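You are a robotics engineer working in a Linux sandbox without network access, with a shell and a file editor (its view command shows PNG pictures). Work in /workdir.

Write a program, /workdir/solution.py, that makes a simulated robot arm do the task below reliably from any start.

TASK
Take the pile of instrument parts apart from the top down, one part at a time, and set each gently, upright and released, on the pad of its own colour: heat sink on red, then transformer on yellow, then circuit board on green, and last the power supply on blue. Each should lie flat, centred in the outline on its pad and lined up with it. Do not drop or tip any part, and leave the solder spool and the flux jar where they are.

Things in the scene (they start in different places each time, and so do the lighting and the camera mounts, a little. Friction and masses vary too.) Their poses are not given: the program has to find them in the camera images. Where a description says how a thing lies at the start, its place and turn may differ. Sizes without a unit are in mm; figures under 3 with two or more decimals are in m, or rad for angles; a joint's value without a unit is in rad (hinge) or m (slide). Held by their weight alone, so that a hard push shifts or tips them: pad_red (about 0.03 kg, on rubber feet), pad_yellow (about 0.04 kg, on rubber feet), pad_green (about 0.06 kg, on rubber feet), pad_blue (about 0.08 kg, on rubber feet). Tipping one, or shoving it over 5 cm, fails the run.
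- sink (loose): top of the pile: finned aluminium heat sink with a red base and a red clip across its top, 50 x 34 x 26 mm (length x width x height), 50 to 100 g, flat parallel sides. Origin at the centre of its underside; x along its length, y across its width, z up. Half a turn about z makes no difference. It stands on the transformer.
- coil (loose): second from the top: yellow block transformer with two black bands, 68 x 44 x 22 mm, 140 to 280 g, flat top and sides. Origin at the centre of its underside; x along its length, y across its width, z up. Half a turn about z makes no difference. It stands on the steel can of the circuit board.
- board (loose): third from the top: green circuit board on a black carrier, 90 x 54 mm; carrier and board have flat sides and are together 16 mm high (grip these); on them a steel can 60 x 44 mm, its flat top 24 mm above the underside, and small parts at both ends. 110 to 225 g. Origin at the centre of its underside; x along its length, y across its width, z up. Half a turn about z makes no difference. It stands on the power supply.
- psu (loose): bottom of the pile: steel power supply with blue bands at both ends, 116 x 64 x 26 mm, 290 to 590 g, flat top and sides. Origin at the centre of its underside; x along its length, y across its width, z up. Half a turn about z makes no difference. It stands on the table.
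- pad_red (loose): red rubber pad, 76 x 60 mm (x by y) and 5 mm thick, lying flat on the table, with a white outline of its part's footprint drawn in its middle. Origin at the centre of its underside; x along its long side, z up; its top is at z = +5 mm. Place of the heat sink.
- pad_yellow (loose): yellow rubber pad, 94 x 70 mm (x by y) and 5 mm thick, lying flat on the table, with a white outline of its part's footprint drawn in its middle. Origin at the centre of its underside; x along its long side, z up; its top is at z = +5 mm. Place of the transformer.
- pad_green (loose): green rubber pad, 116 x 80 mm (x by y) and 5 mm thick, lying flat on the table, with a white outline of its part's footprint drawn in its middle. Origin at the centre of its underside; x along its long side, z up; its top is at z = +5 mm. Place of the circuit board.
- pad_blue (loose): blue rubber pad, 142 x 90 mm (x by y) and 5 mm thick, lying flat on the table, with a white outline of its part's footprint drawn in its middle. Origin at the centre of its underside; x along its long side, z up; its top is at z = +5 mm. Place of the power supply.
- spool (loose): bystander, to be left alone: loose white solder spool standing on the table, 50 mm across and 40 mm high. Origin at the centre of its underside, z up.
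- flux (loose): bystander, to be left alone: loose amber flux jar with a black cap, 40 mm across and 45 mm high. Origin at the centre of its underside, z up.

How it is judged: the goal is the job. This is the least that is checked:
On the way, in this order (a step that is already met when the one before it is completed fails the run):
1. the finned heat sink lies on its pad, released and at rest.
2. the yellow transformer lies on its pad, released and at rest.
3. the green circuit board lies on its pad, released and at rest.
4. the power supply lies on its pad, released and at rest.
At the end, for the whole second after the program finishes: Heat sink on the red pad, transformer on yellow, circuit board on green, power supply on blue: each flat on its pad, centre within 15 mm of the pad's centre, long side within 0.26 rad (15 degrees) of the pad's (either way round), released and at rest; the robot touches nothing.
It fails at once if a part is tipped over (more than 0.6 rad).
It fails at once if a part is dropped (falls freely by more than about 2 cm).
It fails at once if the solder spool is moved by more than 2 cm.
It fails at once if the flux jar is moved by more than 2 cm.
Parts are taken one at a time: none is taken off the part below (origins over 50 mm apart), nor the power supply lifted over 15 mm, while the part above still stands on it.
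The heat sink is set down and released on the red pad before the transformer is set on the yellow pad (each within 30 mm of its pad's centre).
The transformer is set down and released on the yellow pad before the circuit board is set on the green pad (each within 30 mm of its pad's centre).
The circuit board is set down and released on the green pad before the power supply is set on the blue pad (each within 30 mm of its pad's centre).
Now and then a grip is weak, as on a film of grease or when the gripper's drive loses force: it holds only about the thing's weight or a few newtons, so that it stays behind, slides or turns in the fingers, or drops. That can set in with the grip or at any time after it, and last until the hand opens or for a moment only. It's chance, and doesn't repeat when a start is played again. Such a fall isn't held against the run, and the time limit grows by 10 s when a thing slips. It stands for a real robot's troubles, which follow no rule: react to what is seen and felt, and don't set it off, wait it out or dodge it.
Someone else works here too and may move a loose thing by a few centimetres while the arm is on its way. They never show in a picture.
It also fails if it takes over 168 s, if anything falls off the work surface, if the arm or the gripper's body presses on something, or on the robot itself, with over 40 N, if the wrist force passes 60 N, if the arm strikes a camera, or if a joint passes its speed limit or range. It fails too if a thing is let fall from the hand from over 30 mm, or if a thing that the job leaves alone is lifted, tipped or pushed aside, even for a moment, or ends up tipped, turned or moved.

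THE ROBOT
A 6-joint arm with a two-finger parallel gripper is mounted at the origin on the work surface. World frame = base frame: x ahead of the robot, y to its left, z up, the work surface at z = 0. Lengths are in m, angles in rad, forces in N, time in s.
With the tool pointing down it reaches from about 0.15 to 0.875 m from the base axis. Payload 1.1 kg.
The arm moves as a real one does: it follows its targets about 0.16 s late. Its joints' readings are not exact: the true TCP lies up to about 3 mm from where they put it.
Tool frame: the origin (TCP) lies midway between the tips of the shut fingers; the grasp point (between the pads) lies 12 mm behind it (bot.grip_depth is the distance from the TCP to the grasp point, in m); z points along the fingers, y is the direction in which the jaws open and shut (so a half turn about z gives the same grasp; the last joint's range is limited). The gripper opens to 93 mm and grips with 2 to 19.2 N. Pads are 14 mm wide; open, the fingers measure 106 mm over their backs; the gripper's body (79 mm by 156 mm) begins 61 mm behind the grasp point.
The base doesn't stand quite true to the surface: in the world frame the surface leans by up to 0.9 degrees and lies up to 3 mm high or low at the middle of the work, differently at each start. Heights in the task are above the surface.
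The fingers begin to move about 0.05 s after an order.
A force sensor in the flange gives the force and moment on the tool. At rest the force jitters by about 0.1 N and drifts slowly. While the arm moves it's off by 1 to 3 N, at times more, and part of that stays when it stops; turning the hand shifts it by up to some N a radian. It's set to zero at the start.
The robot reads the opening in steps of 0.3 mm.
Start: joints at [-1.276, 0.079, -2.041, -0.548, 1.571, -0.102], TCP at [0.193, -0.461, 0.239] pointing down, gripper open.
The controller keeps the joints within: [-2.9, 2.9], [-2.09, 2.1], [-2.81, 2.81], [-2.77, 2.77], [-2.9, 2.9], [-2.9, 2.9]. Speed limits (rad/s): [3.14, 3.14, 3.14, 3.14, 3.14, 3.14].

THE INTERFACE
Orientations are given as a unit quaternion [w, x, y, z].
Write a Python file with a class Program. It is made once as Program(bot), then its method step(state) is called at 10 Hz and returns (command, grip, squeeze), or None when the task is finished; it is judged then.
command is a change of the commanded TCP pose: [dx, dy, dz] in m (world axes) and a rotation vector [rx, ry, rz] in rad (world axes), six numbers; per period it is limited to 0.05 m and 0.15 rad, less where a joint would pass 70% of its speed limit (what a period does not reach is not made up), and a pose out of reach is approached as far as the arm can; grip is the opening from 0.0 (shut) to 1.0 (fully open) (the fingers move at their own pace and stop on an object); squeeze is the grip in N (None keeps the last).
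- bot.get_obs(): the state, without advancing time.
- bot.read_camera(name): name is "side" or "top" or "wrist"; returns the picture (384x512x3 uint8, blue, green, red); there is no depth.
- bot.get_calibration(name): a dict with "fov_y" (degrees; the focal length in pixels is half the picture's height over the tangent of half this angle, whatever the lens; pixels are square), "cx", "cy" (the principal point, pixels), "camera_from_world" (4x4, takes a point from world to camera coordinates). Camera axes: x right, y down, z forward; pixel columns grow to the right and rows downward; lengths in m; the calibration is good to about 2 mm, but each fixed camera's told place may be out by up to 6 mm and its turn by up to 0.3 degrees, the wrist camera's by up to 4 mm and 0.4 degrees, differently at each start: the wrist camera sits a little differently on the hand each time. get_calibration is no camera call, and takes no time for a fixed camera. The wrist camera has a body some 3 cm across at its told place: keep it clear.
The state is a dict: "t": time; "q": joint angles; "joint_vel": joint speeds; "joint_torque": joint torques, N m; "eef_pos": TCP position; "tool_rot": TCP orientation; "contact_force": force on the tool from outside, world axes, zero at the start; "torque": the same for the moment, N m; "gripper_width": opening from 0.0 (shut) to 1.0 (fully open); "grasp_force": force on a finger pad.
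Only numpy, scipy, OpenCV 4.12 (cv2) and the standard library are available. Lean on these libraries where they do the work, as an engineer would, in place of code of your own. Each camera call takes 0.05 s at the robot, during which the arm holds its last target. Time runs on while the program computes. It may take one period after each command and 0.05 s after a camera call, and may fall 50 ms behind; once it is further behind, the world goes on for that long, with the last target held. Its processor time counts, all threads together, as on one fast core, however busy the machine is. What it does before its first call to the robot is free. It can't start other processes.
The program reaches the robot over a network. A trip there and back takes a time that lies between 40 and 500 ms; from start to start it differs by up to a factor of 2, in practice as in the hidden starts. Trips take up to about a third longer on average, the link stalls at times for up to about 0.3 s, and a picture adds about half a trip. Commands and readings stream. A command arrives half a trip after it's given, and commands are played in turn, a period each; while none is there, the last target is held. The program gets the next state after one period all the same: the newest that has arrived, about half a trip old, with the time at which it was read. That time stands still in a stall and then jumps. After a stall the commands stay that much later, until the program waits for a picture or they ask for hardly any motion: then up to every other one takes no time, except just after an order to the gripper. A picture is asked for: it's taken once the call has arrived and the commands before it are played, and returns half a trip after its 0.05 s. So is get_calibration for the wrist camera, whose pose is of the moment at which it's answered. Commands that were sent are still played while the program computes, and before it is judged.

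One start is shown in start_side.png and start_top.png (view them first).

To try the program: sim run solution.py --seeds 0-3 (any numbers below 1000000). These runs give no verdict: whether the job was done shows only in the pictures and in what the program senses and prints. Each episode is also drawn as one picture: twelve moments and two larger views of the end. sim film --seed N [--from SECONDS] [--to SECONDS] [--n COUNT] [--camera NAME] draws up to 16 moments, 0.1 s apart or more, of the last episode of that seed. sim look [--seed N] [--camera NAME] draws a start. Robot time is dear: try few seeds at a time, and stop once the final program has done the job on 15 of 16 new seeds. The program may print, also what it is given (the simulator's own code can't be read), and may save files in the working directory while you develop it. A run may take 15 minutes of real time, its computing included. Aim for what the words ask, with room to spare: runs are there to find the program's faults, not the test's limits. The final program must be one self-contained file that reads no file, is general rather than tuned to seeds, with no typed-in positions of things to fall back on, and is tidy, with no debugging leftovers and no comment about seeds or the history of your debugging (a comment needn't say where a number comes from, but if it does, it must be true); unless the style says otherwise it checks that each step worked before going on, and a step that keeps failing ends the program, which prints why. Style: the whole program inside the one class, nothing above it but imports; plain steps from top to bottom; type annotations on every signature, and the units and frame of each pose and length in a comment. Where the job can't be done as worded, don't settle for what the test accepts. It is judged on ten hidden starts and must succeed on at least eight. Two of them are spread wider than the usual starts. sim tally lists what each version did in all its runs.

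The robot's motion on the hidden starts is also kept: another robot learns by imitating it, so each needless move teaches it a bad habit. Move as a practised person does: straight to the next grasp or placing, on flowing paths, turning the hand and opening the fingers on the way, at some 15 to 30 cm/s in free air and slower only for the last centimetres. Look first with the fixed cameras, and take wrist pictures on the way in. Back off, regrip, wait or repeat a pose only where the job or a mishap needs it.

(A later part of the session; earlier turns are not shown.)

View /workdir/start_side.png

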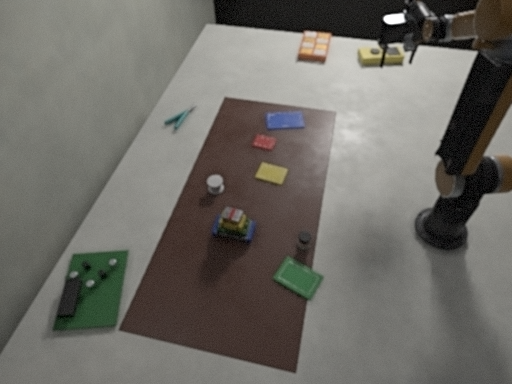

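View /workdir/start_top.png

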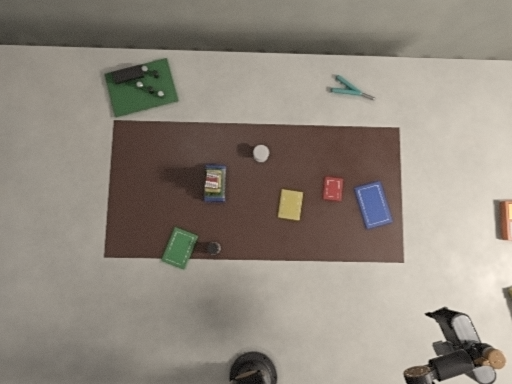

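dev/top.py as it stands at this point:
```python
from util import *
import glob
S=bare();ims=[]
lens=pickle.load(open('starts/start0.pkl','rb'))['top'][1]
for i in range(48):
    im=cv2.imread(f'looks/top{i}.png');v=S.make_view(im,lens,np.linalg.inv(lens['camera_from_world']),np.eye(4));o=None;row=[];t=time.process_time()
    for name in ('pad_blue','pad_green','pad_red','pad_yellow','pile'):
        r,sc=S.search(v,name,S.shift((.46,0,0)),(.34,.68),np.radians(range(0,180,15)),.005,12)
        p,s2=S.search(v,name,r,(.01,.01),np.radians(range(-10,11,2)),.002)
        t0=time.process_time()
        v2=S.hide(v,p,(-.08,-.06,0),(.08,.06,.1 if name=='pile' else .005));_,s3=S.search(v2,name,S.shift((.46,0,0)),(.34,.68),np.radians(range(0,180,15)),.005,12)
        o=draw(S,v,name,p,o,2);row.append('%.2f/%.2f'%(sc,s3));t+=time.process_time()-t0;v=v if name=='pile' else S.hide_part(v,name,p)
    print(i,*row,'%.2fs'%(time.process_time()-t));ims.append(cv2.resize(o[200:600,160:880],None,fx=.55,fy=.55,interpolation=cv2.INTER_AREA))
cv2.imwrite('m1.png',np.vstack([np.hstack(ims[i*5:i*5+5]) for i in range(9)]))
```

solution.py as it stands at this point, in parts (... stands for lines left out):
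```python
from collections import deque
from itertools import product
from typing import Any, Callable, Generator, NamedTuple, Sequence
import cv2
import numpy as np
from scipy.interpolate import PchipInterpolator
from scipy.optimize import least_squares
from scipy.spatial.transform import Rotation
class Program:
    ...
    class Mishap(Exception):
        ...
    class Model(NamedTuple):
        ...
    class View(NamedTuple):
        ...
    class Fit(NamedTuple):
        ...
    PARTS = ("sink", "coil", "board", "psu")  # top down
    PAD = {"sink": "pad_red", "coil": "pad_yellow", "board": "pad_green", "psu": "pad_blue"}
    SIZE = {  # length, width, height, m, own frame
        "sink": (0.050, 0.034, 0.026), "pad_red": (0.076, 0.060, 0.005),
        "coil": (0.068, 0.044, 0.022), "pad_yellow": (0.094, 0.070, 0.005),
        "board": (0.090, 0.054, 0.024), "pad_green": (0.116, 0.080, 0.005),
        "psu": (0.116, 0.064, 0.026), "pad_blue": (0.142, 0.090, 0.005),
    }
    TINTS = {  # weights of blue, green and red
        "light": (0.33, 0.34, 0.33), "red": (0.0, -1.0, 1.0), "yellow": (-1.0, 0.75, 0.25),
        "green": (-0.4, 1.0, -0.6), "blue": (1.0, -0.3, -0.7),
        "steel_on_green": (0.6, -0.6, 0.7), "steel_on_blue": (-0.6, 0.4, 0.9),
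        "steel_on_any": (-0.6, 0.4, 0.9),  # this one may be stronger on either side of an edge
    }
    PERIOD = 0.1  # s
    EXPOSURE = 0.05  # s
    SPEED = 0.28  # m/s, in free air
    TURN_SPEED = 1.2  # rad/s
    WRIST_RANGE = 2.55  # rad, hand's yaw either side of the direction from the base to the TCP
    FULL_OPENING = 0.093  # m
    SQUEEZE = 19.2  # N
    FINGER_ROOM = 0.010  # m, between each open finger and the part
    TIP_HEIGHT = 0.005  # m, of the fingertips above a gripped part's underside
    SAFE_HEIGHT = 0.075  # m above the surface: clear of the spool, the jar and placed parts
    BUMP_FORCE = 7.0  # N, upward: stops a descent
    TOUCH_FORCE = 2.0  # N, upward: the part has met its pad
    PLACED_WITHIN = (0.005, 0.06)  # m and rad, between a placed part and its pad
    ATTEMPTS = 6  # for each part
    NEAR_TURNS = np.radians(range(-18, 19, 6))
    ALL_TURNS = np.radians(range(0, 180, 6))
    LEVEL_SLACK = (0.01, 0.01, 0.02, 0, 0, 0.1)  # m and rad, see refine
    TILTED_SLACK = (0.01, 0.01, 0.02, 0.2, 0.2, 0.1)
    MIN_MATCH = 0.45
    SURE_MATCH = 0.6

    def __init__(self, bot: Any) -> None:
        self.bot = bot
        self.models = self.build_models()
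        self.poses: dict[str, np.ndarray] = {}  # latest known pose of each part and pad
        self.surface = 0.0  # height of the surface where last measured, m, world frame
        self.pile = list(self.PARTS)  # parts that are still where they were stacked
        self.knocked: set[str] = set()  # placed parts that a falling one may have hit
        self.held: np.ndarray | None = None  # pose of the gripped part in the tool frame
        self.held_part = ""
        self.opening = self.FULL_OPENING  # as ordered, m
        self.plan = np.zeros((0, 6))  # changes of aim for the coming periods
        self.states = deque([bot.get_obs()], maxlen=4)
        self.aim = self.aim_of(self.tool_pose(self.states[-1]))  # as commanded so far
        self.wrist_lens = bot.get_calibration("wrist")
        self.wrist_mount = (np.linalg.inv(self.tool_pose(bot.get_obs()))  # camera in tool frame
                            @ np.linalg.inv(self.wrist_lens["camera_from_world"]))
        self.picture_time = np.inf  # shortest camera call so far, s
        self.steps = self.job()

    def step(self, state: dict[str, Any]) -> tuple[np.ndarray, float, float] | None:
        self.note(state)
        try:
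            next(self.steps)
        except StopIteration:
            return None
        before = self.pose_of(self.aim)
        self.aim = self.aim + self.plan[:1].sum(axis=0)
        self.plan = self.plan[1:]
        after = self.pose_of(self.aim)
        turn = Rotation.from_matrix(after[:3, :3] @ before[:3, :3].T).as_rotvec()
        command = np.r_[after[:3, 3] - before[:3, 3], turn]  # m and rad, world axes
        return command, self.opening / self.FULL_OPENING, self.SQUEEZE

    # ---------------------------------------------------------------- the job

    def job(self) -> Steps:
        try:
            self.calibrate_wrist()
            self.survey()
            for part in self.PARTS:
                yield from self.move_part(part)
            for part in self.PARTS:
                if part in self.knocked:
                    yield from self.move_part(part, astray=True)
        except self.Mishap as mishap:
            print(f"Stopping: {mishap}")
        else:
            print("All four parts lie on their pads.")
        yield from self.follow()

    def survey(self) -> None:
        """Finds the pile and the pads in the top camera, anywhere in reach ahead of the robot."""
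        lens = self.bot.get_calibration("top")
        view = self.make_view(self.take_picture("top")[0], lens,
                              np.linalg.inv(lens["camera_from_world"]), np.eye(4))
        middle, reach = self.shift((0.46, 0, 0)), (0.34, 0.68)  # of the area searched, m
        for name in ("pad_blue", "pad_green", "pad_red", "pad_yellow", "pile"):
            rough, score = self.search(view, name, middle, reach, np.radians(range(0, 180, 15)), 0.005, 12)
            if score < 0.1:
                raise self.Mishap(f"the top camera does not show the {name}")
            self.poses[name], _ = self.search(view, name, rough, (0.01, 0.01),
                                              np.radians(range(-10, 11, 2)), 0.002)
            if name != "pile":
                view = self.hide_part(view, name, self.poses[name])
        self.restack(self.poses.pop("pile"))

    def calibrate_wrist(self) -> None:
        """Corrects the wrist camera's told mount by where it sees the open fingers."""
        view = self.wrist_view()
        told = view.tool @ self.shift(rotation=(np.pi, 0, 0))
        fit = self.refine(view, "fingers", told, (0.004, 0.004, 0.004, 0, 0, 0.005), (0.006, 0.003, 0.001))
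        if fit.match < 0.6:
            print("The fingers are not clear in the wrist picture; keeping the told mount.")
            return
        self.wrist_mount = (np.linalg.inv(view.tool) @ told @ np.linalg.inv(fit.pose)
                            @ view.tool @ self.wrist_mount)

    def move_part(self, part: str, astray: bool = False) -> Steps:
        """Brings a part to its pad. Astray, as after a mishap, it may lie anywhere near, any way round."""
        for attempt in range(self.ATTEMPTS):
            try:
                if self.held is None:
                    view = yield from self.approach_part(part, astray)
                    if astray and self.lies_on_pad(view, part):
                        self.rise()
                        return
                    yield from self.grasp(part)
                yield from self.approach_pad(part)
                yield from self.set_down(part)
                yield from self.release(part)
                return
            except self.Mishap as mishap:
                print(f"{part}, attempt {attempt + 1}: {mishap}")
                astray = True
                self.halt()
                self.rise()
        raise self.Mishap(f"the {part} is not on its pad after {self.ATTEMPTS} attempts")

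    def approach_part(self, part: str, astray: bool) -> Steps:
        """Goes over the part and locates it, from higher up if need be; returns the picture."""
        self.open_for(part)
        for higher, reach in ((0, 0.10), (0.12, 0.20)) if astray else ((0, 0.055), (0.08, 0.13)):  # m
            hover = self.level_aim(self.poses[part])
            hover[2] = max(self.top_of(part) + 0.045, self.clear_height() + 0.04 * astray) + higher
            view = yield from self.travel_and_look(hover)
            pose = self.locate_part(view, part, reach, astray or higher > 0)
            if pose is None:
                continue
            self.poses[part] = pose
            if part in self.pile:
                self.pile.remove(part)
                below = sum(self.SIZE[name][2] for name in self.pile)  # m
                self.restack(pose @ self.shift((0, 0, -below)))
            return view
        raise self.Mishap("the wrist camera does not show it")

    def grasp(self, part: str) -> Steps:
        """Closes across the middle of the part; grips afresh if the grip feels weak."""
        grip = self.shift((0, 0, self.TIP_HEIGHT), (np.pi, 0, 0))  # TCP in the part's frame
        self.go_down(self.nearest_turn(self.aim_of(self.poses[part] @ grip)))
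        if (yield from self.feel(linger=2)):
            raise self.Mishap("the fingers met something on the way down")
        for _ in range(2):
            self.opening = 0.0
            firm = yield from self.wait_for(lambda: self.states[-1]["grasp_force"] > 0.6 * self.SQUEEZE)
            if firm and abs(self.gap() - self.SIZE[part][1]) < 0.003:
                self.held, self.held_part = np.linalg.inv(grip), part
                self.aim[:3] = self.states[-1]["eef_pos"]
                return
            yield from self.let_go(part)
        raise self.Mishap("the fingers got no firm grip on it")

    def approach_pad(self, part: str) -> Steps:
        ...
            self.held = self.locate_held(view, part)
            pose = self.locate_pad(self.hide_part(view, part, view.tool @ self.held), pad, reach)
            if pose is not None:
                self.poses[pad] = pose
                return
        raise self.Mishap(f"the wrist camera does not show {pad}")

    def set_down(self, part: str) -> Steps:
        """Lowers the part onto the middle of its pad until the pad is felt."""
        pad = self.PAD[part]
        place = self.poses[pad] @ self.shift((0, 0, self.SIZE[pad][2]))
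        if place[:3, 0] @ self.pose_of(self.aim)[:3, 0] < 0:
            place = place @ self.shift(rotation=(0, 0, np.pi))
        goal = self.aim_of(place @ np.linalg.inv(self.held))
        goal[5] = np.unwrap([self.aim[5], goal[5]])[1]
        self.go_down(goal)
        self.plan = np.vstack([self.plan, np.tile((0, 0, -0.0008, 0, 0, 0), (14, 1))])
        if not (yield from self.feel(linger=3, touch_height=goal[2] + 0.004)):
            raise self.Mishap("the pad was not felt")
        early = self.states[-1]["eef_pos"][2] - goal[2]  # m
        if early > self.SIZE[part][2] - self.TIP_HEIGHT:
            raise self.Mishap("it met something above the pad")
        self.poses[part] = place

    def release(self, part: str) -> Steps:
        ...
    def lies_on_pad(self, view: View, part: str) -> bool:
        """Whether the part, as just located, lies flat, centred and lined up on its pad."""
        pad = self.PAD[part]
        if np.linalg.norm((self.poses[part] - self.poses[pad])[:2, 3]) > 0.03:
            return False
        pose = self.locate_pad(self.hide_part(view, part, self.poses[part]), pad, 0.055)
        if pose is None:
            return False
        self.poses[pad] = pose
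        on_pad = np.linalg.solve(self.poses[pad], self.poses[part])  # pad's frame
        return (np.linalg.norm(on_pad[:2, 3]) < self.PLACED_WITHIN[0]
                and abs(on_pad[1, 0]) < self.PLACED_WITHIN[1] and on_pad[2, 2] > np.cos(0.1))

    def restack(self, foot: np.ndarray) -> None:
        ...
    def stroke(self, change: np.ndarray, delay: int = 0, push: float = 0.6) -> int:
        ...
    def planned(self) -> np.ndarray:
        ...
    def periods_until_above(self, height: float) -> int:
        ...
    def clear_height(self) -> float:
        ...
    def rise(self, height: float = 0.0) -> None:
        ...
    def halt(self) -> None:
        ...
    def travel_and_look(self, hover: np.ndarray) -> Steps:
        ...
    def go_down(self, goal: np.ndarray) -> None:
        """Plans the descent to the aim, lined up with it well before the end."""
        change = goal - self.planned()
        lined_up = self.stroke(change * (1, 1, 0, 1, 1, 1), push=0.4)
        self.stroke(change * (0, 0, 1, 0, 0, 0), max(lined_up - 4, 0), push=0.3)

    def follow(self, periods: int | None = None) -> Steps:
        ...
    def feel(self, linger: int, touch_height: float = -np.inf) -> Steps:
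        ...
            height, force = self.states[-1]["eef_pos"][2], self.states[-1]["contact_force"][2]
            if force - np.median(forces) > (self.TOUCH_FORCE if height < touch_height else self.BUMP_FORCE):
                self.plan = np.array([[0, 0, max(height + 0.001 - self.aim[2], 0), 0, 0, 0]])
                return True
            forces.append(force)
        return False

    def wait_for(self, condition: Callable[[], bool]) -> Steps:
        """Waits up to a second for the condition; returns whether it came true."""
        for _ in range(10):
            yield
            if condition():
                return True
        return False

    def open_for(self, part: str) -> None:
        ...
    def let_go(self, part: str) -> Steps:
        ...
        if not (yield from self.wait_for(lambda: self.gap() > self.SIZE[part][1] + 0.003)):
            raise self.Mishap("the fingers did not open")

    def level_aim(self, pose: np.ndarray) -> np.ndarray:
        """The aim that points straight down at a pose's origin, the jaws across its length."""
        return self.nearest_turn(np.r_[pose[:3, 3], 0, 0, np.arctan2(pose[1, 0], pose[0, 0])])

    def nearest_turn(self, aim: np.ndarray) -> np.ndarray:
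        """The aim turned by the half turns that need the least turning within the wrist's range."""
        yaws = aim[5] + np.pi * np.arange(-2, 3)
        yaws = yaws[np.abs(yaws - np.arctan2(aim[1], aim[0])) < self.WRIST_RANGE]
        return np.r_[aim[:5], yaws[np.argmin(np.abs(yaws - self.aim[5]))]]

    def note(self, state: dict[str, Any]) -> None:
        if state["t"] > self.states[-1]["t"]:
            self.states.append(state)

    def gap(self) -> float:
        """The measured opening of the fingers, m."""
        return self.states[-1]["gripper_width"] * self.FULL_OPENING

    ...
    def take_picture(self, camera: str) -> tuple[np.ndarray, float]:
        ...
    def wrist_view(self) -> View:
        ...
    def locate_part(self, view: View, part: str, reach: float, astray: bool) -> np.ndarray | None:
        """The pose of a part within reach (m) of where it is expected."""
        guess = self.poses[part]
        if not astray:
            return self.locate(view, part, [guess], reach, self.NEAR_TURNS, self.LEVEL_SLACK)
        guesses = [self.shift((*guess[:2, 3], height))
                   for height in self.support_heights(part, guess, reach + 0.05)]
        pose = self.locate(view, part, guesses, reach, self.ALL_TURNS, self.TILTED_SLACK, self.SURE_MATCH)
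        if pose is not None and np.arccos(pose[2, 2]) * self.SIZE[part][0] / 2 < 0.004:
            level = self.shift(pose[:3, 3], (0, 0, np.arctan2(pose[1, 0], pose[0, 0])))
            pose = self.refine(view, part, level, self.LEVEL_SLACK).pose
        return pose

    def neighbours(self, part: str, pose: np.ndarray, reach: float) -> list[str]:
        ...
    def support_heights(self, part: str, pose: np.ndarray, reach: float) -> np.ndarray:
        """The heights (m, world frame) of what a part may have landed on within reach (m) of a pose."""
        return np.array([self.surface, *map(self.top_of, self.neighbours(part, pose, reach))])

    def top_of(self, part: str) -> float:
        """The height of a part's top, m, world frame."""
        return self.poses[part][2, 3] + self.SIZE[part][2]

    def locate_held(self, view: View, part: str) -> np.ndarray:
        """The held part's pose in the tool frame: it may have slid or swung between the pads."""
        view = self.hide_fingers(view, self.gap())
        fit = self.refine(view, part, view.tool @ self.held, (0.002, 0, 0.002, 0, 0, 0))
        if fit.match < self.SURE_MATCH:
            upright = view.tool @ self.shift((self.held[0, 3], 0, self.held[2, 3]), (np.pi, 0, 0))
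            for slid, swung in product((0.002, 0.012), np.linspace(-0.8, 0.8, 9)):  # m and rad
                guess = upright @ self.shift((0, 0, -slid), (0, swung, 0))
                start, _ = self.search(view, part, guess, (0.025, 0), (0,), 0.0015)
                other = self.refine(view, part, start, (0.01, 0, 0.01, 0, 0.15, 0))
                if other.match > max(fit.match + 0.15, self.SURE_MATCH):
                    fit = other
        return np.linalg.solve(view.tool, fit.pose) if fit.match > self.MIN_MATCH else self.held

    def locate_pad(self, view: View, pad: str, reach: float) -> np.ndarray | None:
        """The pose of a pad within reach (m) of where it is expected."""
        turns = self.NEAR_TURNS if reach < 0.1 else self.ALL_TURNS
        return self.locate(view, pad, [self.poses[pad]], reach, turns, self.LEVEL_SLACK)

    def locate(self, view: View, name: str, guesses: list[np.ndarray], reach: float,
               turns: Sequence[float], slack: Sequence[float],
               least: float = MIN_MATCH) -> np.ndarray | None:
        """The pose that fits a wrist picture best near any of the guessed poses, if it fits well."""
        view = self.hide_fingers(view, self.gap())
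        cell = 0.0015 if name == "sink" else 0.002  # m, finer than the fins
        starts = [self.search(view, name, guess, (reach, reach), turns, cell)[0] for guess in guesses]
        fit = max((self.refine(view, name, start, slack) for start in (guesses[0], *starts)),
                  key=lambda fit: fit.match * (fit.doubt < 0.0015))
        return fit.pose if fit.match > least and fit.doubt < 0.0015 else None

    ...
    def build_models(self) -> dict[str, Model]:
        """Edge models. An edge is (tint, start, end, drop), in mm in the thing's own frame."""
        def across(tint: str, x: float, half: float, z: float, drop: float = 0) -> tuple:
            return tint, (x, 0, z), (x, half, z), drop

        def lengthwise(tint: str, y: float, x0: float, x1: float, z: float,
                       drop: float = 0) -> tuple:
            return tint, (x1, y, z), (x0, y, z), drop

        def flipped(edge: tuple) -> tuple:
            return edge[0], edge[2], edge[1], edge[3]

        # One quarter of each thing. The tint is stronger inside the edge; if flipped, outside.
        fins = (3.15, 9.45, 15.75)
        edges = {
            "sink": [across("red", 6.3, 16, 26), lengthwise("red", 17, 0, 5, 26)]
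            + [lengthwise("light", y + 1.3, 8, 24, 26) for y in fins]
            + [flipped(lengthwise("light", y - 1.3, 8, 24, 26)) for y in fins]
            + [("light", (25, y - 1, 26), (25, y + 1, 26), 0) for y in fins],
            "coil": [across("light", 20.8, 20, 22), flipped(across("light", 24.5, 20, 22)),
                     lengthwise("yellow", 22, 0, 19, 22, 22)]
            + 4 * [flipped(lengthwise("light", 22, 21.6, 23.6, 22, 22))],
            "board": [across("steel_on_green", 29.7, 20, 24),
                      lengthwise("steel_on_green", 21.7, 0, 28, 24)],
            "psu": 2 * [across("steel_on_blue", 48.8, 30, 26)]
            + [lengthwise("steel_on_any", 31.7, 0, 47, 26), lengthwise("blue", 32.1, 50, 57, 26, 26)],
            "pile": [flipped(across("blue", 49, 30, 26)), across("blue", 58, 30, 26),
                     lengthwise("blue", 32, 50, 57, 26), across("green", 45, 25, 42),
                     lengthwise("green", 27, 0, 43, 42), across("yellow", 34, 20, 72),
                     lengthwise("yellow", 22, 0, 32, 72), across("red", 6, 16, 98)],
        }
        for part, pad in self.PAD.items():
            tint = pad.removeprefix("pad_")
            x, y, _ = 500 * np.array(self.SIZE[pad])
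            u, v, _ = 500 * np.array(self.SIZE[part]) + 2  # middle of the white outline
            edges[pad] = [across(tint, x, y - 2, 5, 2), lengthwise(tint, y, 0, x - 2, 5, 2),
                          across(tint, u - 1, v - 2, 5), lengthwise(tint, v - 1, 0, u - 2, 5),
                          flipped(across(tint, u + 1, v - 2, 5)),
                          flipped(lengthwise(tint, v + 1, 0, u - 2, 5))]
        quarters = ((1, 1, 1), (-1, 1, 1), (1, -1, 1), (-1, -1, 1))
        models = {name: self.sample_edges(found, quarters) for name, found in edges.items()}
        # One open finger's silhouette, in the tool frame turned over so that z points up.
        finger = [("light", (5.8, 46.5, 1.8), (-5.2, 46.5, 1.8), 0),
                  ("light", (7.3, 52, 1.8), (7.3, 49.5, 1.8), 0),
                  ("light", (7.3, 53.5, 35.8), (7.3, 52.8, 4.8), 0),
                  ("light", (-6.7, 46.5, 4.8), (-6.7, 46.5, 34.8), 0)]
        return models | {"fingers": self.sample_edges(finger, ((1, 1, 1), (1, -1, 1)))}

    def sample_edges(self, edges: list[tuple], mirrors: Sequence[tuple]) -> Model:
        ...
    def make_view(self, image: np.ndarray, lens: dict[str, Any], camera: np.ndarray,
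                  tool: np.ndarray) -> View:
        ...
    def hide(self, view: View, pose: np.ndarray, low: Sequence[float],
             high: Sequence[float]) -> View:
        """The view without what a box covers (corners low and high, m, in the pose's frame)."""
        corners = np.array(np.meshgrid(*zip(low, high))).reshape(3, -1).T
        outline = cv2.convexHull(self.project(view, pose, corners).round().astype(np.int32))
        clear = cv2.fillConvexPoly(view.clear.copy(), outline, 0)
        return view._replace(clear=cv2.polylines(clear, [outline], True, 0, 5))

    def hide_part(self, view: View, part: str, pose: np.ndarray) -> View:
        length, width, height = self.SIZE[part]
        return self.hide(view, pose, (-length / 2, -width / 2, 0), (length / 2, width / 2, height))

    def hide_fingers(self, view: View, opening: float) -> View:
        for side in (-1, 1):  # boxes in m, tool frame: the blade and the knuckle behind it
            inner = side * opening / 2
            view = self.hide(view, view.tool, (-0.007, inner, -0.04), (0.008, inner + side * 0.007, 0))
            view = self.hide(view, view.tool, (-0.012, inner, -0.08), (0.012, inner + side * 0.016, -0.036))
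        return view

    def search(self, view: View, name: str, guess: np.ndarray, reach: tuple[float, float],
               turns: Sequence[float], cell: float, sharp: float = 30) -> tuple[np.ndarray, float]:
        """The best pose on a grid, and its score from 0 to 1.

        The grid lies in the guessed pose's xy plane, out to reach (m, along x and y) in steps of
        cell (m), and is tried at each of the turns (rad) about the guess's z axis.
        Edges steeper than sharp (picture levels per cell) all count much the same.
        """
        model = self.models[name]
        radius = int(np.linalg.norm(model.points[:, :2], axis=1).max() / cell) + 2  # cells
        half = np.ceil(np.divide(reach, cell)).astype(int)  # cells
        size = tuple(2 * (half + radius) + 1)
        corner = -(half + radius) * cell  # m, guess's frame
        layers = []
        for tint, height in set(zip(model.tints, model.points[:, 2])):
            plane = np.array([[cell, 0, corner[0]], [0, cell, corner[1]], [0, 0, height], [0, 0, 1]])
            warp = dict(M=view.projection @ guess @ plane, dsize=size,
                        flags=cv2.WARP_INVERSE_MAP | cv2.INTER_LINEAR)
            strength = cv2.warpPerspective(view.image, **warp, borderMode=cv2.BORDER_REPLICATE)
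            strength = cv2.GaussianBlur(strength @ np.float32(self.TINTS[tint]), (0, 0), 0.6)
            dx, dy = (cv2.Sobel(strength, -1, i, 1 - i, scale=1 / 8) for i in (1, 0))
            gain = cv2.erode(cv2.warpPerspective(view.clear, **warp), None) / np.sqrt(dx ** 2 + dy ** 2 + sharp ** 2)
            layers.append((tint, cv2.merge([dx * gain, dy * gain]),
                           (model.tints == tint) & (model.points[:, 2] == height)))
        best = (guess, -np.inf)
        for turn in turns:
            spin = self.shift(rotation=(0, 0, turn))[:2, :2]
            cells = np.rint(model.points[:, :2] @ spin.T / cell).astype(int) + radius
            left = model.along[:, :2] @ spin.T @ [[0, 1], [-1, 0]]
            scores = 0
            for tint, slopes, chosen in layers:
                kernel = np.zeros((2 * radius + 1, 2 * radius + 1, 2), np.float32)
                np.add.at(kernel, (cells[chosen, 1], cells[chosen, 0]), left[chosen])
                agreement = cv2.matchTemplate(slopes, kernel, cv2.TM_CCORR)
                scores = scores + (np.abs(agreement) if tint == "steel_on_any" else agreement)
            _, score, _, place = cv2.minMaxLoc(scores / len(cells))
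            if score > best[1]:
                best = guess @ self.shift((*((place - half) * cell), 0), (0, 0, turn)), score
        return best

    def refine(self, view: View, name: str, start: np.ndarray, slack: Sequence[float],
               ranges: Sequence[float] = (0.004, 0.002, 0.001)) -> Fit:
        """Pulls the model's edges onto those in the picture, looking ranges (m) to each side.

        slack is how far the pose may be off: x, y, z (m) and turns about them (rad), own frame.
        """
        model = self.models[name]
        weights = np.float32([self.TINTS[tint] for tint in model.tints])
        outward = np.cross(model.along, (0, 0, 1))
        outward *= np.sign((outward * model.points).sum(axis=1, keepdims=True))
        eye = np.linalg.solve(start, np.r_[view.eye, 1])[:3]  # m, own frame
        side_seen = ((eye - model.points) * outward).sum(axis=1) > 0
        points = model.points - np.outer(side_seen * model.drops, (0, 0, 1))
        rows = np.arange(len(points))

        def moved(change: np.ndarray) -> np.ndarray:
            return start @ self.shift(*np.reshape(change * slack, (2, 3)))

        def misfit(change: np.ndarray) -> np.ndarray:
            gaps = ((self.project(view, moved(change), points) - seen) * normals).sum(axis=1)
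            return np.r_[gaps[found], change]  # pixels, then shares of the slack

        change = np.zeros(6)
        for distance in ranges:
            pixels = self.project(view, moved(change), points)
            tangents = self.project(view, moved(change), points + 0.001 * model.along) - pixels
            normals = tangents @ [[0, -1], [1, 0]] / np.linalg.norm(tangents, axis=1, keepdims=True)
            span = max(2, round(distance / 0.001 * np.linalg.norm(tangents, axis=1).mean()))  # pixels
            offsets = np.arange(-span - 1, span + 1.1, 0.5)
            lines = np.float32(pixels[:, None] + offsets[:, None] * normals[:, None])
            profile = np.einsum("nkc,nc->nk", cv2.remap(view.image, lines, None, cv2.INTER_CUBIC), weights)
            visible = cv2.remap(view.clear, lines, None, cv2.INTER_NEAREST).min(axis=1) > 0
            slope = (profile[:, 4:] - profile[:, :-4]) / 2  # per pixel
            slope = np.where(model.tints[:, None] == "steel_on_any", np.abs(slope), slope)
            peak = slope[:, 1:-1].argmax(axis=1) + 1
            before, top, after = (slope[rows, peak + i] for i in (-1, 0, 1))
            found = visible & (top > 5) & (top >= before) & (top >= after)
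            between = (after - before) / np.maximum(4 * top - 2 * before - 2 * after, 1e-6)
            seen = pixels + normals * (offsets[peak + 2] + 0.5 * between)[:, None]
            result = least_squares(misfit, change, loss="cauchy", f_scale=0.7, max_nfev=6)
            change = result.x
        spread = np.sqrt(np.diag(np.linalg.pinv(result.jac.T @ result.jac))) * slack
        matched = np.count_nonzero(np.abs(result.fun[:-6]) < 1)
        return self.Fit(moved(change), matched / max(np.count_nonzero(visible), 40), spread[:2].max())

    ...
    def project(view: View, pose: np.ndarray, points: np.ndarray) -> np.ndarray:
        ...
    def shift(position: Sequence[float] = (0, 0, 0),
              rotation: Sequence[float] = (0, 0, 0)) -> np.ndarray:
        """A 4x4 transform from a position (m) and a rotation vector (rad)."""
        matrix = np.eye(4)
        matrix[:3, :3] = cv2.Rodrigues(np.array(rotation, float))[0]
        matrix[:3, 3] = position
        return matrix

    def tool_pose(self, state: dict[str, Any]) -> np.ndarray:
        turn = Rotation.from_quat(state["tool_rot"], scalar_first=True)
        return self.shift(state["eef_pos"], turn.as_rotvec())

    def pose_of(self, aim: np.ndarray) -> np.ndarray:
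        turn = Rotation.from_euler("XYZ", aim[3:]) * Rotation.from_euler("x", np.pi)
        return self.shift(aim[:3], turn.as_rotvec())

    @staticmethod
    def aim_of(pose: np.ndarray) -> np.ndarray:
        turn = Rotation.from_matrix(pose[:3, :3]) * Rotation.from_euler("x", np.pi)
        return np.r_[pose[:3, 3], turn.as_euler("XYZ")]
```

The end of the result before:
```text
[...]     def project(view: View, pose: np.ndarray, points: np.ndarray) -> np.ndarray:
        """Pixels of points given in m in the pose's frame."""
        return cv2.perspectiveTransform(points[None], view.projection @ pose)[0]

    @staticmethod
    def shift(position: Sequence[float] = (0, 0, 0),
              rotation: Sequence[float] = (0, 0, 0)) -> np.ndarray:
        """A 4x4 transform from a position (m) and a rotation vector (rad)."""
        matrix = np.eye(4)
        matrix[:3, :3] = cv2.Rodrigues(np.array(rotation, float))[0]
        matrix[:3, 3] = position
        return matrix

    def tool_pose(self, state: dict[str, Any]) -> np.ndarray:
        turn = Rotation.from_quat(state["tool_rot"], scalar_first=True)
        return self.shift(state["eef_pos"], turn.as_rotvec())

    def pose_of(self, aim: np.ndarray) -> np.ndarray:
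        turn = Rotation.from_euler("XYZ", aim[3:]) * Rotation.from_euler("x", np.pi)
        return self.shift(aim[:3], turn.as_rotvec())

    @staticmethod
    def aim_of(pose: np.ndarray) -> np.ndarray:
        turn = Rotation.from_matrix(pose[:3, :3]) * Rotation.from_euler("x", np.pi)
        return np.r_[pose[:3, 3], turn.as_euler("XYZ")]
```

```bash
cd /workdir; python3 - <<'E'
s=open('solution.py').read()
def rep(a,b):
    global s
    assert s.count(a)==1,(s.count(a),a)
    s=s.replace(a,b)
def between(a,b,new):
    global s
    i=s.index(a);j=s.index(b,i);s=s[:i]+new+s[j:]
between("    NEAR_TURNS =","\n    def __init__",'''    NEAR_TURNS = np.radians(range(-18, 19, 6))  # rad, tried about an expected pose
    ALL_TURNS = np.radians(range(0, 180, 6))  # rad, tried when a thing may lie any way round
    LEVEL_SLACK = (0.01, 0.01, 0.02, 0, 0, 0.1)  # m and rad, own frame: see refine
    TILTED_SLACK = (0.01, 0.01, 0.02, 0.2, 0.2, 0.1)  # the same for a thing that may lean
    FAIR_MATCH = 0.5  # share of edge points that confirms a thing near where it is expected
    GOOD_MATCH = 0.6  # share needed when it could be anywhere
    MAX_DOUBT = 0.0015  # m, of a fitted position
''')
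rep("        self.held_part = \"\"\n","        self.held_part = \"\"  # its name\n")
rep("        self.states = deque([bot.get_obs()], maxlen=4)\n","        self.states = deque([bot.get_obs()], maxlen=4)  # the latest readings, oldest first\n")
rep("""        self.note(state)
        try:""","""        \"\"\"Runs the job for one period, then sends the plan's next change of aim.\"\"\"
        self.note(state)
        try:""")
rep("""    def job(self) -> Steps:
""","""    def job(self) -> Steps:
        \"\"\"The whole task, from top to bottom.\"\"\"
""")
between("    def survey","    def move_part",'''    def calibrate_wrist(self) -> None:
        """Corrects the wrist camera's told mount by where it sees the open fingers."""
        view = self.wrist_view()
        told = view.tool @ self.shift(rotation=(np.pi, 0, 0))  # pose of the fingers' model
        slack = (0.004, 0.004, 0.004, 0, 0, 0.005)  # m and rad, that model's frame
        fit = self.refine(view, "fingers", told, slack, ranges=(0.006, 0.003, 0.001))
        if fit.match < self.GOOD_MATCH:
            print("The fingers are not clear in the wrist picture; keeping the told mount.")
            return
        camera = told @ np.linalg.inv(fit.pose) @ view.tool @ self.wrist_mount  # its true pose
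        self.wrist_mount = np.linalg.solve(view.tool, camera)

    def survey(self) -> None:
        """Finds the pads and the pile in the top camera, anywhere in reach ahead of the robot."""
        image, _ = self.take_picture("top")
        lens = self.bot.get_calibration("top")
        view = self.make_view(image, lens, np.linalg.inv(lens["camera_from_world"]), np.eye(4))
        middle, reach = self.shift((0.46, 0, 0)), (0.34, 0.68)  # the area searched, m, world frame
        # The most distinct come first and are then hidden, so the others aren't mistaken for them.
        for name in ("pad_blue", "pad_green", "pad_red", "pad_yellow", "pile"):
            rough, score = self.search(view, name, middle, reach, np.radians(range(0, 180, 15)),
                                       cell=0.005, sharp=12)
            if score < 0.1:
                raise self.Mishap(f"the top camera does not show {name}")
            self.poses[name], _ = self.search(view, name, rough, (0.01, 0.01),
                                              np.radians(range(-10, 11, 2)), cell=0.002)
            if name != "pile":
                view = self.hide_part(view, name, self.poses[name])
        self.restack(self.poses.pop("pile"))

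''')
rep('"""Brings a part to its pad. Astray, as after a mishap, it may lie anywhere near, any way round."""','"""Brings a part to its pad. One that is astray, as after a mishap, is sought more widely."""')
rep("""        for higher, reach in ((0, 0.10), (0.12, 0.20)) if astray else ((0, 0.055), (0.08, 0.13)):  # m
            hover = self.level_aim(self.poses[part])
            hover[2] = max(self.top_of(part) + 0.045, self.clear_height() + 0.04 * astray) + higher
""","""        lowest = max(self.top_of(part) + 0.045, self.clear_height() + 0.04 * astray)  # m, world
        for higher, reach in ((0, 0.10 if astray else 0.055), (0.12, 0.18)):  # m
            hover = self.level_aim(self.poses[part], lowest + higher)
""")
rep("for name in self.pile)  # m","for name in self.pile)  # m, to the surface")
between("        grip = self.shift((0, 0, self.TIP","    def set_down",'''        width = self.SIZE[part][1]  # m
        grip = self.shift((0, 0, self.TIP_HEIGHT), (np.pi, 0, 0))  # TCP in the part's frame
        self.go_down(self.nearest_turn(self.aim_of(self.poses[part] @ grip)))
        if (yield from self.feel(linger=2)):
            raise self.Mishap("the fingers met something on the way down")
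        for _ in range(2):
            self.opening = 0.0
            yield from self.wait_for(lambda: self.gap() < width + 0.002, periods=10)
            firm = yield from self.wait_for(
                lambda: self.states[-1]["grasp_force"] > 0.6 * self.SQUEEZE, periods=2)
            if firm and abs(self.gap() - width) < 0.003:
                self.held, self.held_part = np.linalg.inv(grip), part
                self.aim[:3] = self.states[-1]["eef_pos"]  # at rest, so the reading is the aim
                return
            yield from self.let_go(part)
        raise self.Mishap("the fingers got no firm grip on it")

    def approach_pad(self, part: str) -> Steps:
        """Carries the part over its pad, then locates the part in the hand and the pad past it."""
        pad = self.PAD[part]
        lowest = self.clear_height() + self.held[2, 3]  # m, world frame
        # The hand stays back a little along its x axis, so that the part doesn't hide the pad.
        for back, higher, reach in ((self.SIZE[part][0] / 12, 0, 0.055), (0.07, 0.05, 0.11)):  # m
            hover = self.level_aim(self.poses[pad], lowest + higher)
            hover[:2] -= back * self.pose_of(hover)[:2, 0]
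            view = yield from self.travel_and_look(hover)
            self.held = self.locate_held(view, part)
            pose = self.locate_pad(self.hide_part(view, part, view.tool @ self.held), pad, reach)
            if pose is not None:
                self.poses[pad] = pose
                return
        raise self.Mishap(f"the wrist camera does not show {pad}")

''')
rep("self.shift((0, 0, self.SIZE[pad][2]))\n","self.shift((0, 0, self.SIZE[pad][2]))  # the part's pose to be\n")
rep("        self.plan = np.vstack([self.plan, np.tile((0, 0, -0.0008, 0, 0, 0), (14, 1))])\n","        creep = np.tile((0, 0, -0.0008, 0, 0, 0), (14, 1))  # m per period, should the pad lie lower\n        self.plan = np.vstack([self.plan, creep])\n")
rep("- goal[2]  # m\n","- goal[2]  # m, more than the part can have slid?\n")
rep("        return (np.linalg.norm(on_pad[:2, 3]) < self.PLACED_WITHIN[0]\n                and abs(on_pad[1, 0]) < self.PLACED_WITHIN[1] and on_pad[2, 2] > np.cos(0.1))",
"""        centred = np.linalg.norm(on_pad[:2, 3]) < self.PLACED_WITHIN[0]
        lined_up = abs(on_pad[1, 0]) < self.PLACED_WITHIN[1]
        flat = on_pad[2, 2] > np.cos(0.1)
        return centred and lined_up and flat""")
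rep("max(lined_up - 4, 0), push=0.3)","max(lined_up - 4, 0), push=0.4)")
between("    def wait_for","    def nearest_turn",'''    def wait_for(self, condition: Callable[[], bool], periods: int) -> Steps:
        """Waits until the condition holds, for some periods at most; returns whether it does."""
        for _ in range(periods):
            if condition():
                break
            yield
        return condition()

    def open_for(self, part: str) -> None:
        """Orders the fingers to open just wide enough for the part."""
        self.opening = self.SIZE[part][1] + 2 * self.FINGER_ROOM

    def let_go(self, part: str) -> Steps:
        """Opens the fingers, and waits until they have left the part."""
        self.held = None
        self.open_for(part)
        free = self.SIZE[part][1] + 0.003  # m, opening
        if not (yield from self.wait_for(lambda: self.gap() > free, periods=15)):
            raise self.Mishap("the fingers did not open")

    def level_aim(self, pose: np.ndarray, height: float) -> np.ndarray:
        """The aim at a height (m, world frame) straight over a pose, the jaws across its length."""
        yaw = np.arctan2(pose[1, 0], pose[0, 0])
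        return self.nearest_turn(np.r_[pose[:2, 3], height, 0, 0, yaw])

''')
rep("""    def note(self, state: dict[str, Any]) -> None:
""","""    def note(self, state: dict[str, Any]) -> None:
        \"\"\"Keeps a reading unless it is a repeat, as when the link stalls.\"\"\"
""")
between("    def locate_held","    def locate_pad",'''    def locate_held(self, view: View, part: str) -> np.ndarray:
        """The held part's pose in the tool frame: it may have slid or swung between the fingers."""
        view = self.hide_fingers(view, self.gap())
        fit = self.refine(view, part, view.tool @ self.held, (0.002, 0, 0.002, 0, 0, 0))
        if fit.match < self.FAIR_MATCH:
            upright = view.tool @ self.shift(self.held[:3, 3], (np.pi, 0, 0))
            fits = []
            for slid, swung in product((0.002, 0.012), np.linspace(-0.8, 0.8, 9)):  # m and rad
                guess = upright @ self.shift((0, 0, -slid), (0, swung, 0))
                start, _ = self.search(view, part, guess, (0.025, 0), (0,), cell=0.0015)
                fits.append(self.refine(view, part, start, (0.01, 0, 0.01, 0, 0.15, 0)))
            fit = max(fits, key=lambda fit: fit.match)
            if fit.match < self.GOOD_MATCH:
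                return self.held
        return np.linalg.solve(view.tool, fit.pose)

''')
s=s.replace("self.SURE_MATCH","self.GOOD_MATCH").replace("= MIN_MATCH","= FAIR_MATCH").replace("fit.doubt < 0.0015","fit.doubt < self.MAX_DOUBT")
between('        """The pose that fits a wrist',"        fit = max((self.refine",'''        """The pose that fits a wrist picture best near any of the guessed poses.

        None unless its match is above least. reach (m) and turns (rad) are as in search, and
        slack (m and rad) is as in refine.
        """
        view = self.hide_fingers(view, self.gap())
        cell = 0.0015 if name == "sink" else 0.002  # m: the fins need the finer grid
        starts = [self.search(view, name, guess, (reach, reach), turns, cell)[0]
                  for guess in guesses]
''')
between("        def across(","        def flipped",'''        def across(tint: str, x: float, half: float, z: float, drop: float = 0) -> tuple:
            return tint, (x, 0, z), (x, half, z), drop

        def lengthwise(tint: str, y: float, x0: float, x1: float, z: float,
                       drop: float = 0) -> tuple:
            return tint, (x1, y, z), (x0, y, z), drop

''')
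between("        # One quarter of each","        for part, pad in",'''        # One quarter of each thing. The tint is stronger inside the edge; if flipped, outside.
        # An edge that is listed several times counts for more.
        fins = (3.15, 9.45, 15.75)  # y of their middles
        edges = {
            "sink": [across("red", 6.3, 16, 26), lengthwise("red", 17, 0, 5, 26),  # clip
                     *(lengthwise("light", y + 1.3, 8, 24, 26) for y in fins),
                     *(flipped(lengthwise("light", y - 1.3, 8, 24, 26)) for y in fins),
                     *(("light", (25, y - 1, 26), (25, y + 1, 26), 0) for y in fins)],
            "coil": [across("light", 20.8, 20, 22), flipped(across("light", 24.5, 20, 22)),  # band
                     *4 * [flipped(lengthwise("light", 22, 21.6, 23.6, 22, 22))],  # band's end
                     lengthwise("yellow", 22, 0, 19, 22, 22)],
            "board": [across("steel_on_green", 29.7, 20, 24),  # can
                      lengthwise("steel_on_green", 21.7, 0, 28, 24)],
            "psu": [*2 * [across("steel_on_blue", 48.8, 30, 26)],  # band
                    lengthwise("blue", 32.1, 50, 57, 26, 26),  # band's end
                    lengthwise("steel_on_any", 31.7, 0, 47, 26)],
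            "pile": [flipped(across("blue", 49, 30, 26)), across("blue", 58, 30, 26),
                     lengthwise("blue", 32, 50, 57, 26), across("green", 45, 25, 42),
                     lengthwise("green", 27, 0, 43, 42), across("yellow", 34, 20, 72),
                     lengthwise("yellow", 22, 0, 32, 72), across("red", 6, 16, 98)],
        }
''')
rep("x, y, _ = 500 * np.array(self.SIZE[pad])\n","x, y, _ = 500 * np.array(self.SIZE[pad])  # corner of the pad\n")
rep("+ 2  # middle of the white outline","+ 2  # corner of its white outline")
between("    def hide_part","    def search",'''    def hide_part(self, view: View, name: str, pose: np.ndarray) -> View:
        """The view without what a part or pad at the pose covers."""
        length, width, height = self.SIZE[name]  # m
        return self.hide(view, pose, (-length / 2, -width / 2, 0), (length / 2, width / 2, height))

    def hide_fingers(self, view: View, opening: float) -> View:
        """The view without what the fingers cover at an opening (m)."""
        for side in (-1, 1):
            inner = side * opening / 2
            blade = (-0.007, inner, -0.04), (0.008, inner + side * 0.007, 0)  # m, tool frame
            knuckle = (-0.012, inner, -0.08), (0.012, inner + side * 0.016, -0.036)  # m, tool frame
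            view = self.hide(self.hide(view, view.tool, *blade), view.tool, *knuckle)
        return view

''')
rep("""            plane = np.array([[cell, 0, corner[0]], [0, cell, corner[1]], [0, 0, height], [0, 0, 1]])
""","""            plane = np.array([[cell, 0, corner[0]], [0, cell, corner[1]],
                              [0, 0, height], [0, 0, 1]])  # cells to m, guess's frame
""")
rep("""            gain = cv2.erode(cv2.warpPerspective(view.clear, **warp), None) / np.sqrt(dx ** 2 + dy ** 2 + sharp ** 2)
""","""            clear = cv2.erode(cv2.warpPerspective(view.clear, **warp), None)
            gain = clear / np.sqrt(dx ** 2 + dy ** 2 + sharp ** 2)
""")
rep("        layers = []\n","        layers = []  # the picture's slopes on the grid, for each tint and height of edge\n")
rep("""            normals = tangents @ [[0, -1], [1, 0]] / np.linalg.norm(tangents, axis=1, keepdims=True)
            span = max(2, round(distance / 0.001 * np.linalg.norm(tangents, axis=1).mean()))  # pixels
""","""            scales = np.linalg.norm(tangents, axis=1, keepdims=True)  # pixels per mm
            normals = tangents @ [[0, -1], [1, 0]] / scales
            span = max(2, round(1000 * distance * scales.mean()))  # pixels
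""")
rep("""            profile = np.einsum("nkc,nc->nk", cv2.remap(view.image, lines, None, cv2.INTER_CUBIC), weights)
""","""            colours = cv2.remap(view.image, lines, None, cv2.INTER_CUBIC)
            profile = np.einsum("nkc,nc->nk", colours, weights)
""")
rep("""        matched = np.count_nonzero(np.abs(result.fun[:-6]) < 1)
        return self.Fit(moved(change), matched / max(np.count_nonzero(visible), 40), spread[:2].max())
""","""        match = np.count_nonzero(np.abs(result.fun[:-6]) < 1) / max(np.count_nonzero(visible), 40)
        return self.Fit(moved(change), match, spread[:2].max())
""")
rep("    def tool_pose(self, state: dict[str, Any]) -> np.ndarray:\n","    def tool_pose(self, state: dict[str, Any]) -> np.ndarray:\n        \"\"\"The TCP's pose in a reading.\"\"\"\n")
rep("    def pose_of(self, aim: np.ndarray) -> np.ndarray:\n","    def pose_of(self, aim: np.ndarray) -> np.ndarray:\n        \"\"\"An aim as a TCP pose.\"\"\"\n")
rep("    def aim_of(pose: np.ndarray) -> np.ndarray:\n","    def aim_of(pose: np.ndarray) -> np.ndarray:\n        \"\"\"A TCP pose as an aim.\"\"\"\n")
open('solution.py','w').write(s)
E
sed -n '/--- moving/,/def support_heights/p' solution.py; awk 'length>100{print FNR": "$0}' solution.py
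```

```text
    # ---------------------------------------------------------------- moving

    def stroke(self, change: np.ndarray, delay: int = 0, push: float = 0.6) -> int:
        """Adds a smooth change of aim to the plan, delay periods from now; returns when it ends.

        push is the mean acceleration while it speeds up and slows down, m/s^2.
        """
        length = max(np.linalg.norm(change[:3]),  # m, a turn counted by the time that it takes
                     np.linalg.norm(change[3:]) * self.SPEED / self.TURN_SPEED, 0.002)
        ramp = min(self.SPEED / push, np.sqrt(length / push))  # s
        count = int(np.ceil((length / (push * ramp) + ramp) / self.PERIOD))
        times = (np.arange(count) + 0.5) * self.PERIOD
        shares = np.sin(np.pi / 2 * np.minimum(np.minimum(times, times[::-1]) / ramp, 1)) ** 2
        end = delay + count
        self.plan = np.pad(self.plan, ((0, max(end - len(self.plan), 0)), (0, 0)))
        self.plan[delay:end] += np.outer(shares / shares.sum(), change)
        return end

    def planned(self) -> np.ndarray:
        """The aim at the end of the plan."""
        return self.aim + self.plan.sum(axis=0)

    def periods_until_above(self, height: float) -> int:
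        """When the plan first has the TCP at or above a height (m, world frame)."""
        heights = self.aim[2] + np.r_[0, self.plan[:, 2].cumsum()]
        return int(np.argmax(heights >= min(height, heights.max())))

    def clear_height(self) -> float:
        """The height (m, world frame) at which fingertips or a carried part clear everything."""
        return max([self.surface + self.SAFE_HEIGHT, *(self.top_of(part) + 0.03 for part in self.pile)])

    def rise(self, height: float = 0.0) -> None:
        """Plans a move straight up to the clear height, or to height (m, world frame) if higher."""
        climb = max(height, self.clear_height()) - self.planned()[2]  # m
        if climb > 0.001:
            self.stroke(np.array([0, 0, climb, 0, 0, 0]))

    def halt(self) -> None:
        """Drops the plan, braking sideways motion over two periods."""
        self.plan = np.outer((0.6, 0.25), self.plan[:1].sum(axis=0) * (1, 1, 0, 1, 1, 1))

    def travel_and_look(self, hover: np.ndarray) -> Steps:
        """Rises, crosses to the aim and dips there; returns a wrist picture taken in the dip."""
        self.rise(hover[2])
        leave = self.clear_height() - 0.04  # m, world frame: TCP height at which the crossing starts
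        if self.held is not None:  # should the part stay behind, the fingers must not sweep it off
            leave = max(leave + self.held[2, 3], self.aim[2] + 0.02)
        arrival = self.stroke(hover - self.planned(), self.periods_until_above(leave))
        self.stroke(np.array([0, 0, -0.022, 0, 0, 0]), max(arrival - 3, 0), push=0.15)
        yield from self.follow(periods=arrival + 1)
        view = self.wrist_view()
        miss = self.aim_of(self.tool_pose(self.states[-1])) - self.aim
        miss[2:] = 0, 0, 0, np.angle(np.exp(1j * miss[5]))
        if np.linalg.norm(miss[:2]) > 0.004 or abs(miss[5]) > 0.03:  # commands were cut short
            self.aim = self.aim + miss
        yield from self.follow(periods=1)
        return view

    def go_down(self, goal: np.ndarray) -> None:
        """Plans the descent to the aim, lined up with it well before the end."""
        change = goal - self.planned()
        lined_up = self.stroke(change * (1, 1, 0, 1, 1, 1), push=0.4)
        self.stroke(change * (0, 0, 1, 0, 0, 0), max(lined_up - 4, 0), push=0.4)

    def follow(self, periods: int | None = None) -> Steps:
        """Plays the plan, for some periods or to its end, watching that a held part stays held."""
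        for _ in range(len(self.plan) if periods is None else periods):
            yield
            if self.held is not None and self.gap() < self.SIZE[self.held_part][1] - 0.014:
                lost = self.tool_pose(self.states[-2]) @ self.held
                lost[2, 3] = self.support_heights(self.held_part, lost, 0.04).max()
                self.knocked.update(other for other in self.neighbours(self.held_part, lost, 0.12)
                                    if other not in self.pile)
                self.poses[self.held_part], self.held = lost, None
                raise self.Mishap("it slipped out of the fingers")

    def feel(self, linger: int, touch_height: float = -np.inf) -> Steps:
        """Plays a descent, and linger periods more; returns True, easing off, if pushed up.

        It takes BUMP_FORCE, or just TOUCH_FORCE with the TCP below touch_height (m, world frame).
        """
        forces = deque((state["contact_force"][2] for state in self.states), maxlen=9)  # N
        for _ in range(len(self.plan) + linger):
            yield from self.follow(periods=1)
            height, force = self.states[-1]["eef_pos"][2], self.states[-1]["contact_force"][2]
            if force - np.median(forces) > (self.TOUCH_FORCE if height < touch_height else self.BUMP_FORCE):
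                self.plan = np.array([[0, 0, max(height + 0.001 - self.aim[2], 0), 0, 0, 0]])
                return True
            forces.append(force)
        return False

    def wait_for(self, condition: Callable[[], bool], periods: int) -> Steps:
        """Waits until the condition holds, for some periods at most; returns whether it does."""
        for _ in range(periods):
            if condition():
                break
            yield
        return condition()

    def open_for(self, part: str) -> None:
        """Orders the fingers to open just wide enough for the part."""
        self.opening = self.SIZE[part][1] + 2 * self.FINGER_ROOM

    def let_go(self, part: str) -> Steps:
        """Opens the fingers, and waits until they have left the part."""
        self.held = None
        self.open_for(part)
        free = self.SIZE[part][1] + 0.003  # m, opening
        if not (yield from self.wait_for(lambda: self.gap() > free, periods=15)):
            raise self.Mishap("the fingers did not open")

    def level_aim(self, pose: np.ndarray, height: float) -> np.ndarray:
        """The aim at a height (m, world frame) straight over a pose, the jaws across its length."""
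        yaw = np.arctan2(pose[1, 0], pose[0, 0])
        return self.nearest_turn(np.r_[pose[:2, 3], height, 0, 0, yaw])

    def nearest_turn(self, aim: np.ndarray) -> np.ndarray:
        """The aim turned by the half turns that need the least turning within the wrist's range."""
        yaws = aim[5] + np.pi * np.arange(-2, 3)
        yaws = yaws[np.abs(yaws - np.arctan2(aim[1], aim[0])) < self.WRIST_RANGE]
        return np.r_[aim[:5], yaws[np.argmin(np.abs(yaws - self.aim[5]))]]

    def note(self, state: dict[str, Any]) -> None:
        """Keeps a reading unless it is a repeat, as when the link stalls."""
        if state["t"] > self.states[-1]["t"]:
            self.states.append(state)

    def gap(self) -> float:
        """The measured opening of the fingers, m."""
        return self.states[-1]["gripper_width"] * self.FULL_OPENING

    # ---------------------------------------------------------------- locating

    def take_picture(self, camera: str) -> tuple[np.ndarray, float]:
        """A picture and the time (s) at which it was taken."""
        for _ in range(3):
            before = self.states[-1]
            image = self.bot.read_camera(camera)
            self.note(self.bot.get_obs())
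            after = self.states[-1]
            took = after["t"] - before["t"]  # s: the exposure and one and a half trips over the link
            self.picture_time = min(self.picture_time, took)
            stalled = took > self.picture_time + 0.08
            if not stalled or np.linalg.norm(after["eef_pos"] - before["eef_pos"]) < 0.003:
                break
        return image, after["t"] - self.EXPOSURE - (self.picture_time - self.EXPOSURE) / 3

    def wrist_view(self) -> View:
        """A wrist picture, with the hand's pose interpolated to the moment when it was taken."""
        image, moment = self.take_picture("wrist")
        aims = np.unwrap([self.aim_of(self.tool_pose(state)) for state in self.states], axis=0)
        tool = self.pose_of(PchipInterpolator([state["t"] for state in self.states], aims)(moment))
        return self.make_view(image, self.wrist_lens, tool @ self.wrist_mount, tool)

    def locate_part(self, view: View, part: str, reach: float, astray: bool) -> np.ndarray | None:
        """The pose of a part within reach (m) of where it is expected."""
        guess = self.poses[part]
        if not astray:
            return self.locate(view, part, [guess], reach, self.NEAR_TURNS, self.LEVEL_SLACK)
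        guesses = [self.shift((*guess[:2, 3], height))
                   for height in self.support_heights(part, guess, reach + 0.05)]
        pose = self.locate(view, part, guesses, reach, self.ALL_TURNS, self.TILTED_SLACK, self.GOOD_MATCH)
        if pose is not None and np.arccos(pose[2, 2]) * self.SIZE[part][0] / 2 < 0.004:
            level = self.shift(pose[:3, 3], (0, 0, np.arctan2(pose[1, 0], pose[0, 0])))
            pose = self.refine(view, part, level, self.LEVEL_SLACK).pose
        return pose

    def neighbours(self, part: str, pose: np.ndarray, reach: float) -> list[str]:
        """The other parts within reach (m) of a pose."""
        return [other for other in self.PARTS if other != part
                and np.linalg.norm((self.poses[other] - pose)[:2, 3]) < reach]

    def support_heights(self, part: str, pose: np.ndarray, reach: float) -> np.ndarray:
166:         """Brings a part to its pad. One that is astray, as after a mishap, is sought more widely."""
322:         return max([self.surface + self.SAFE_HEIGHT, *(self.top_of(part) + 0.03 for part in self.pile)])
337:         leave = self.clear_height() - 0.04  # m, world frame: TCP height at which the crossing starts
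378:             if force - np.median(forces) > (self.TOUCH_FORCE if height < touch_height else self.BUMP_FORCE):
433:             took = after["t"] - before["t"]  # s: the exposure and one and a half trips over the link
454:         pose = self.locate(view, part, guesses, reach, self.ALL_TURNS, self.TILTED_SLACK, self.GOOD_MATCH)
466:         """The heights (m, world frame) of what a part may have landed on within reach (m) of a pose."""
```

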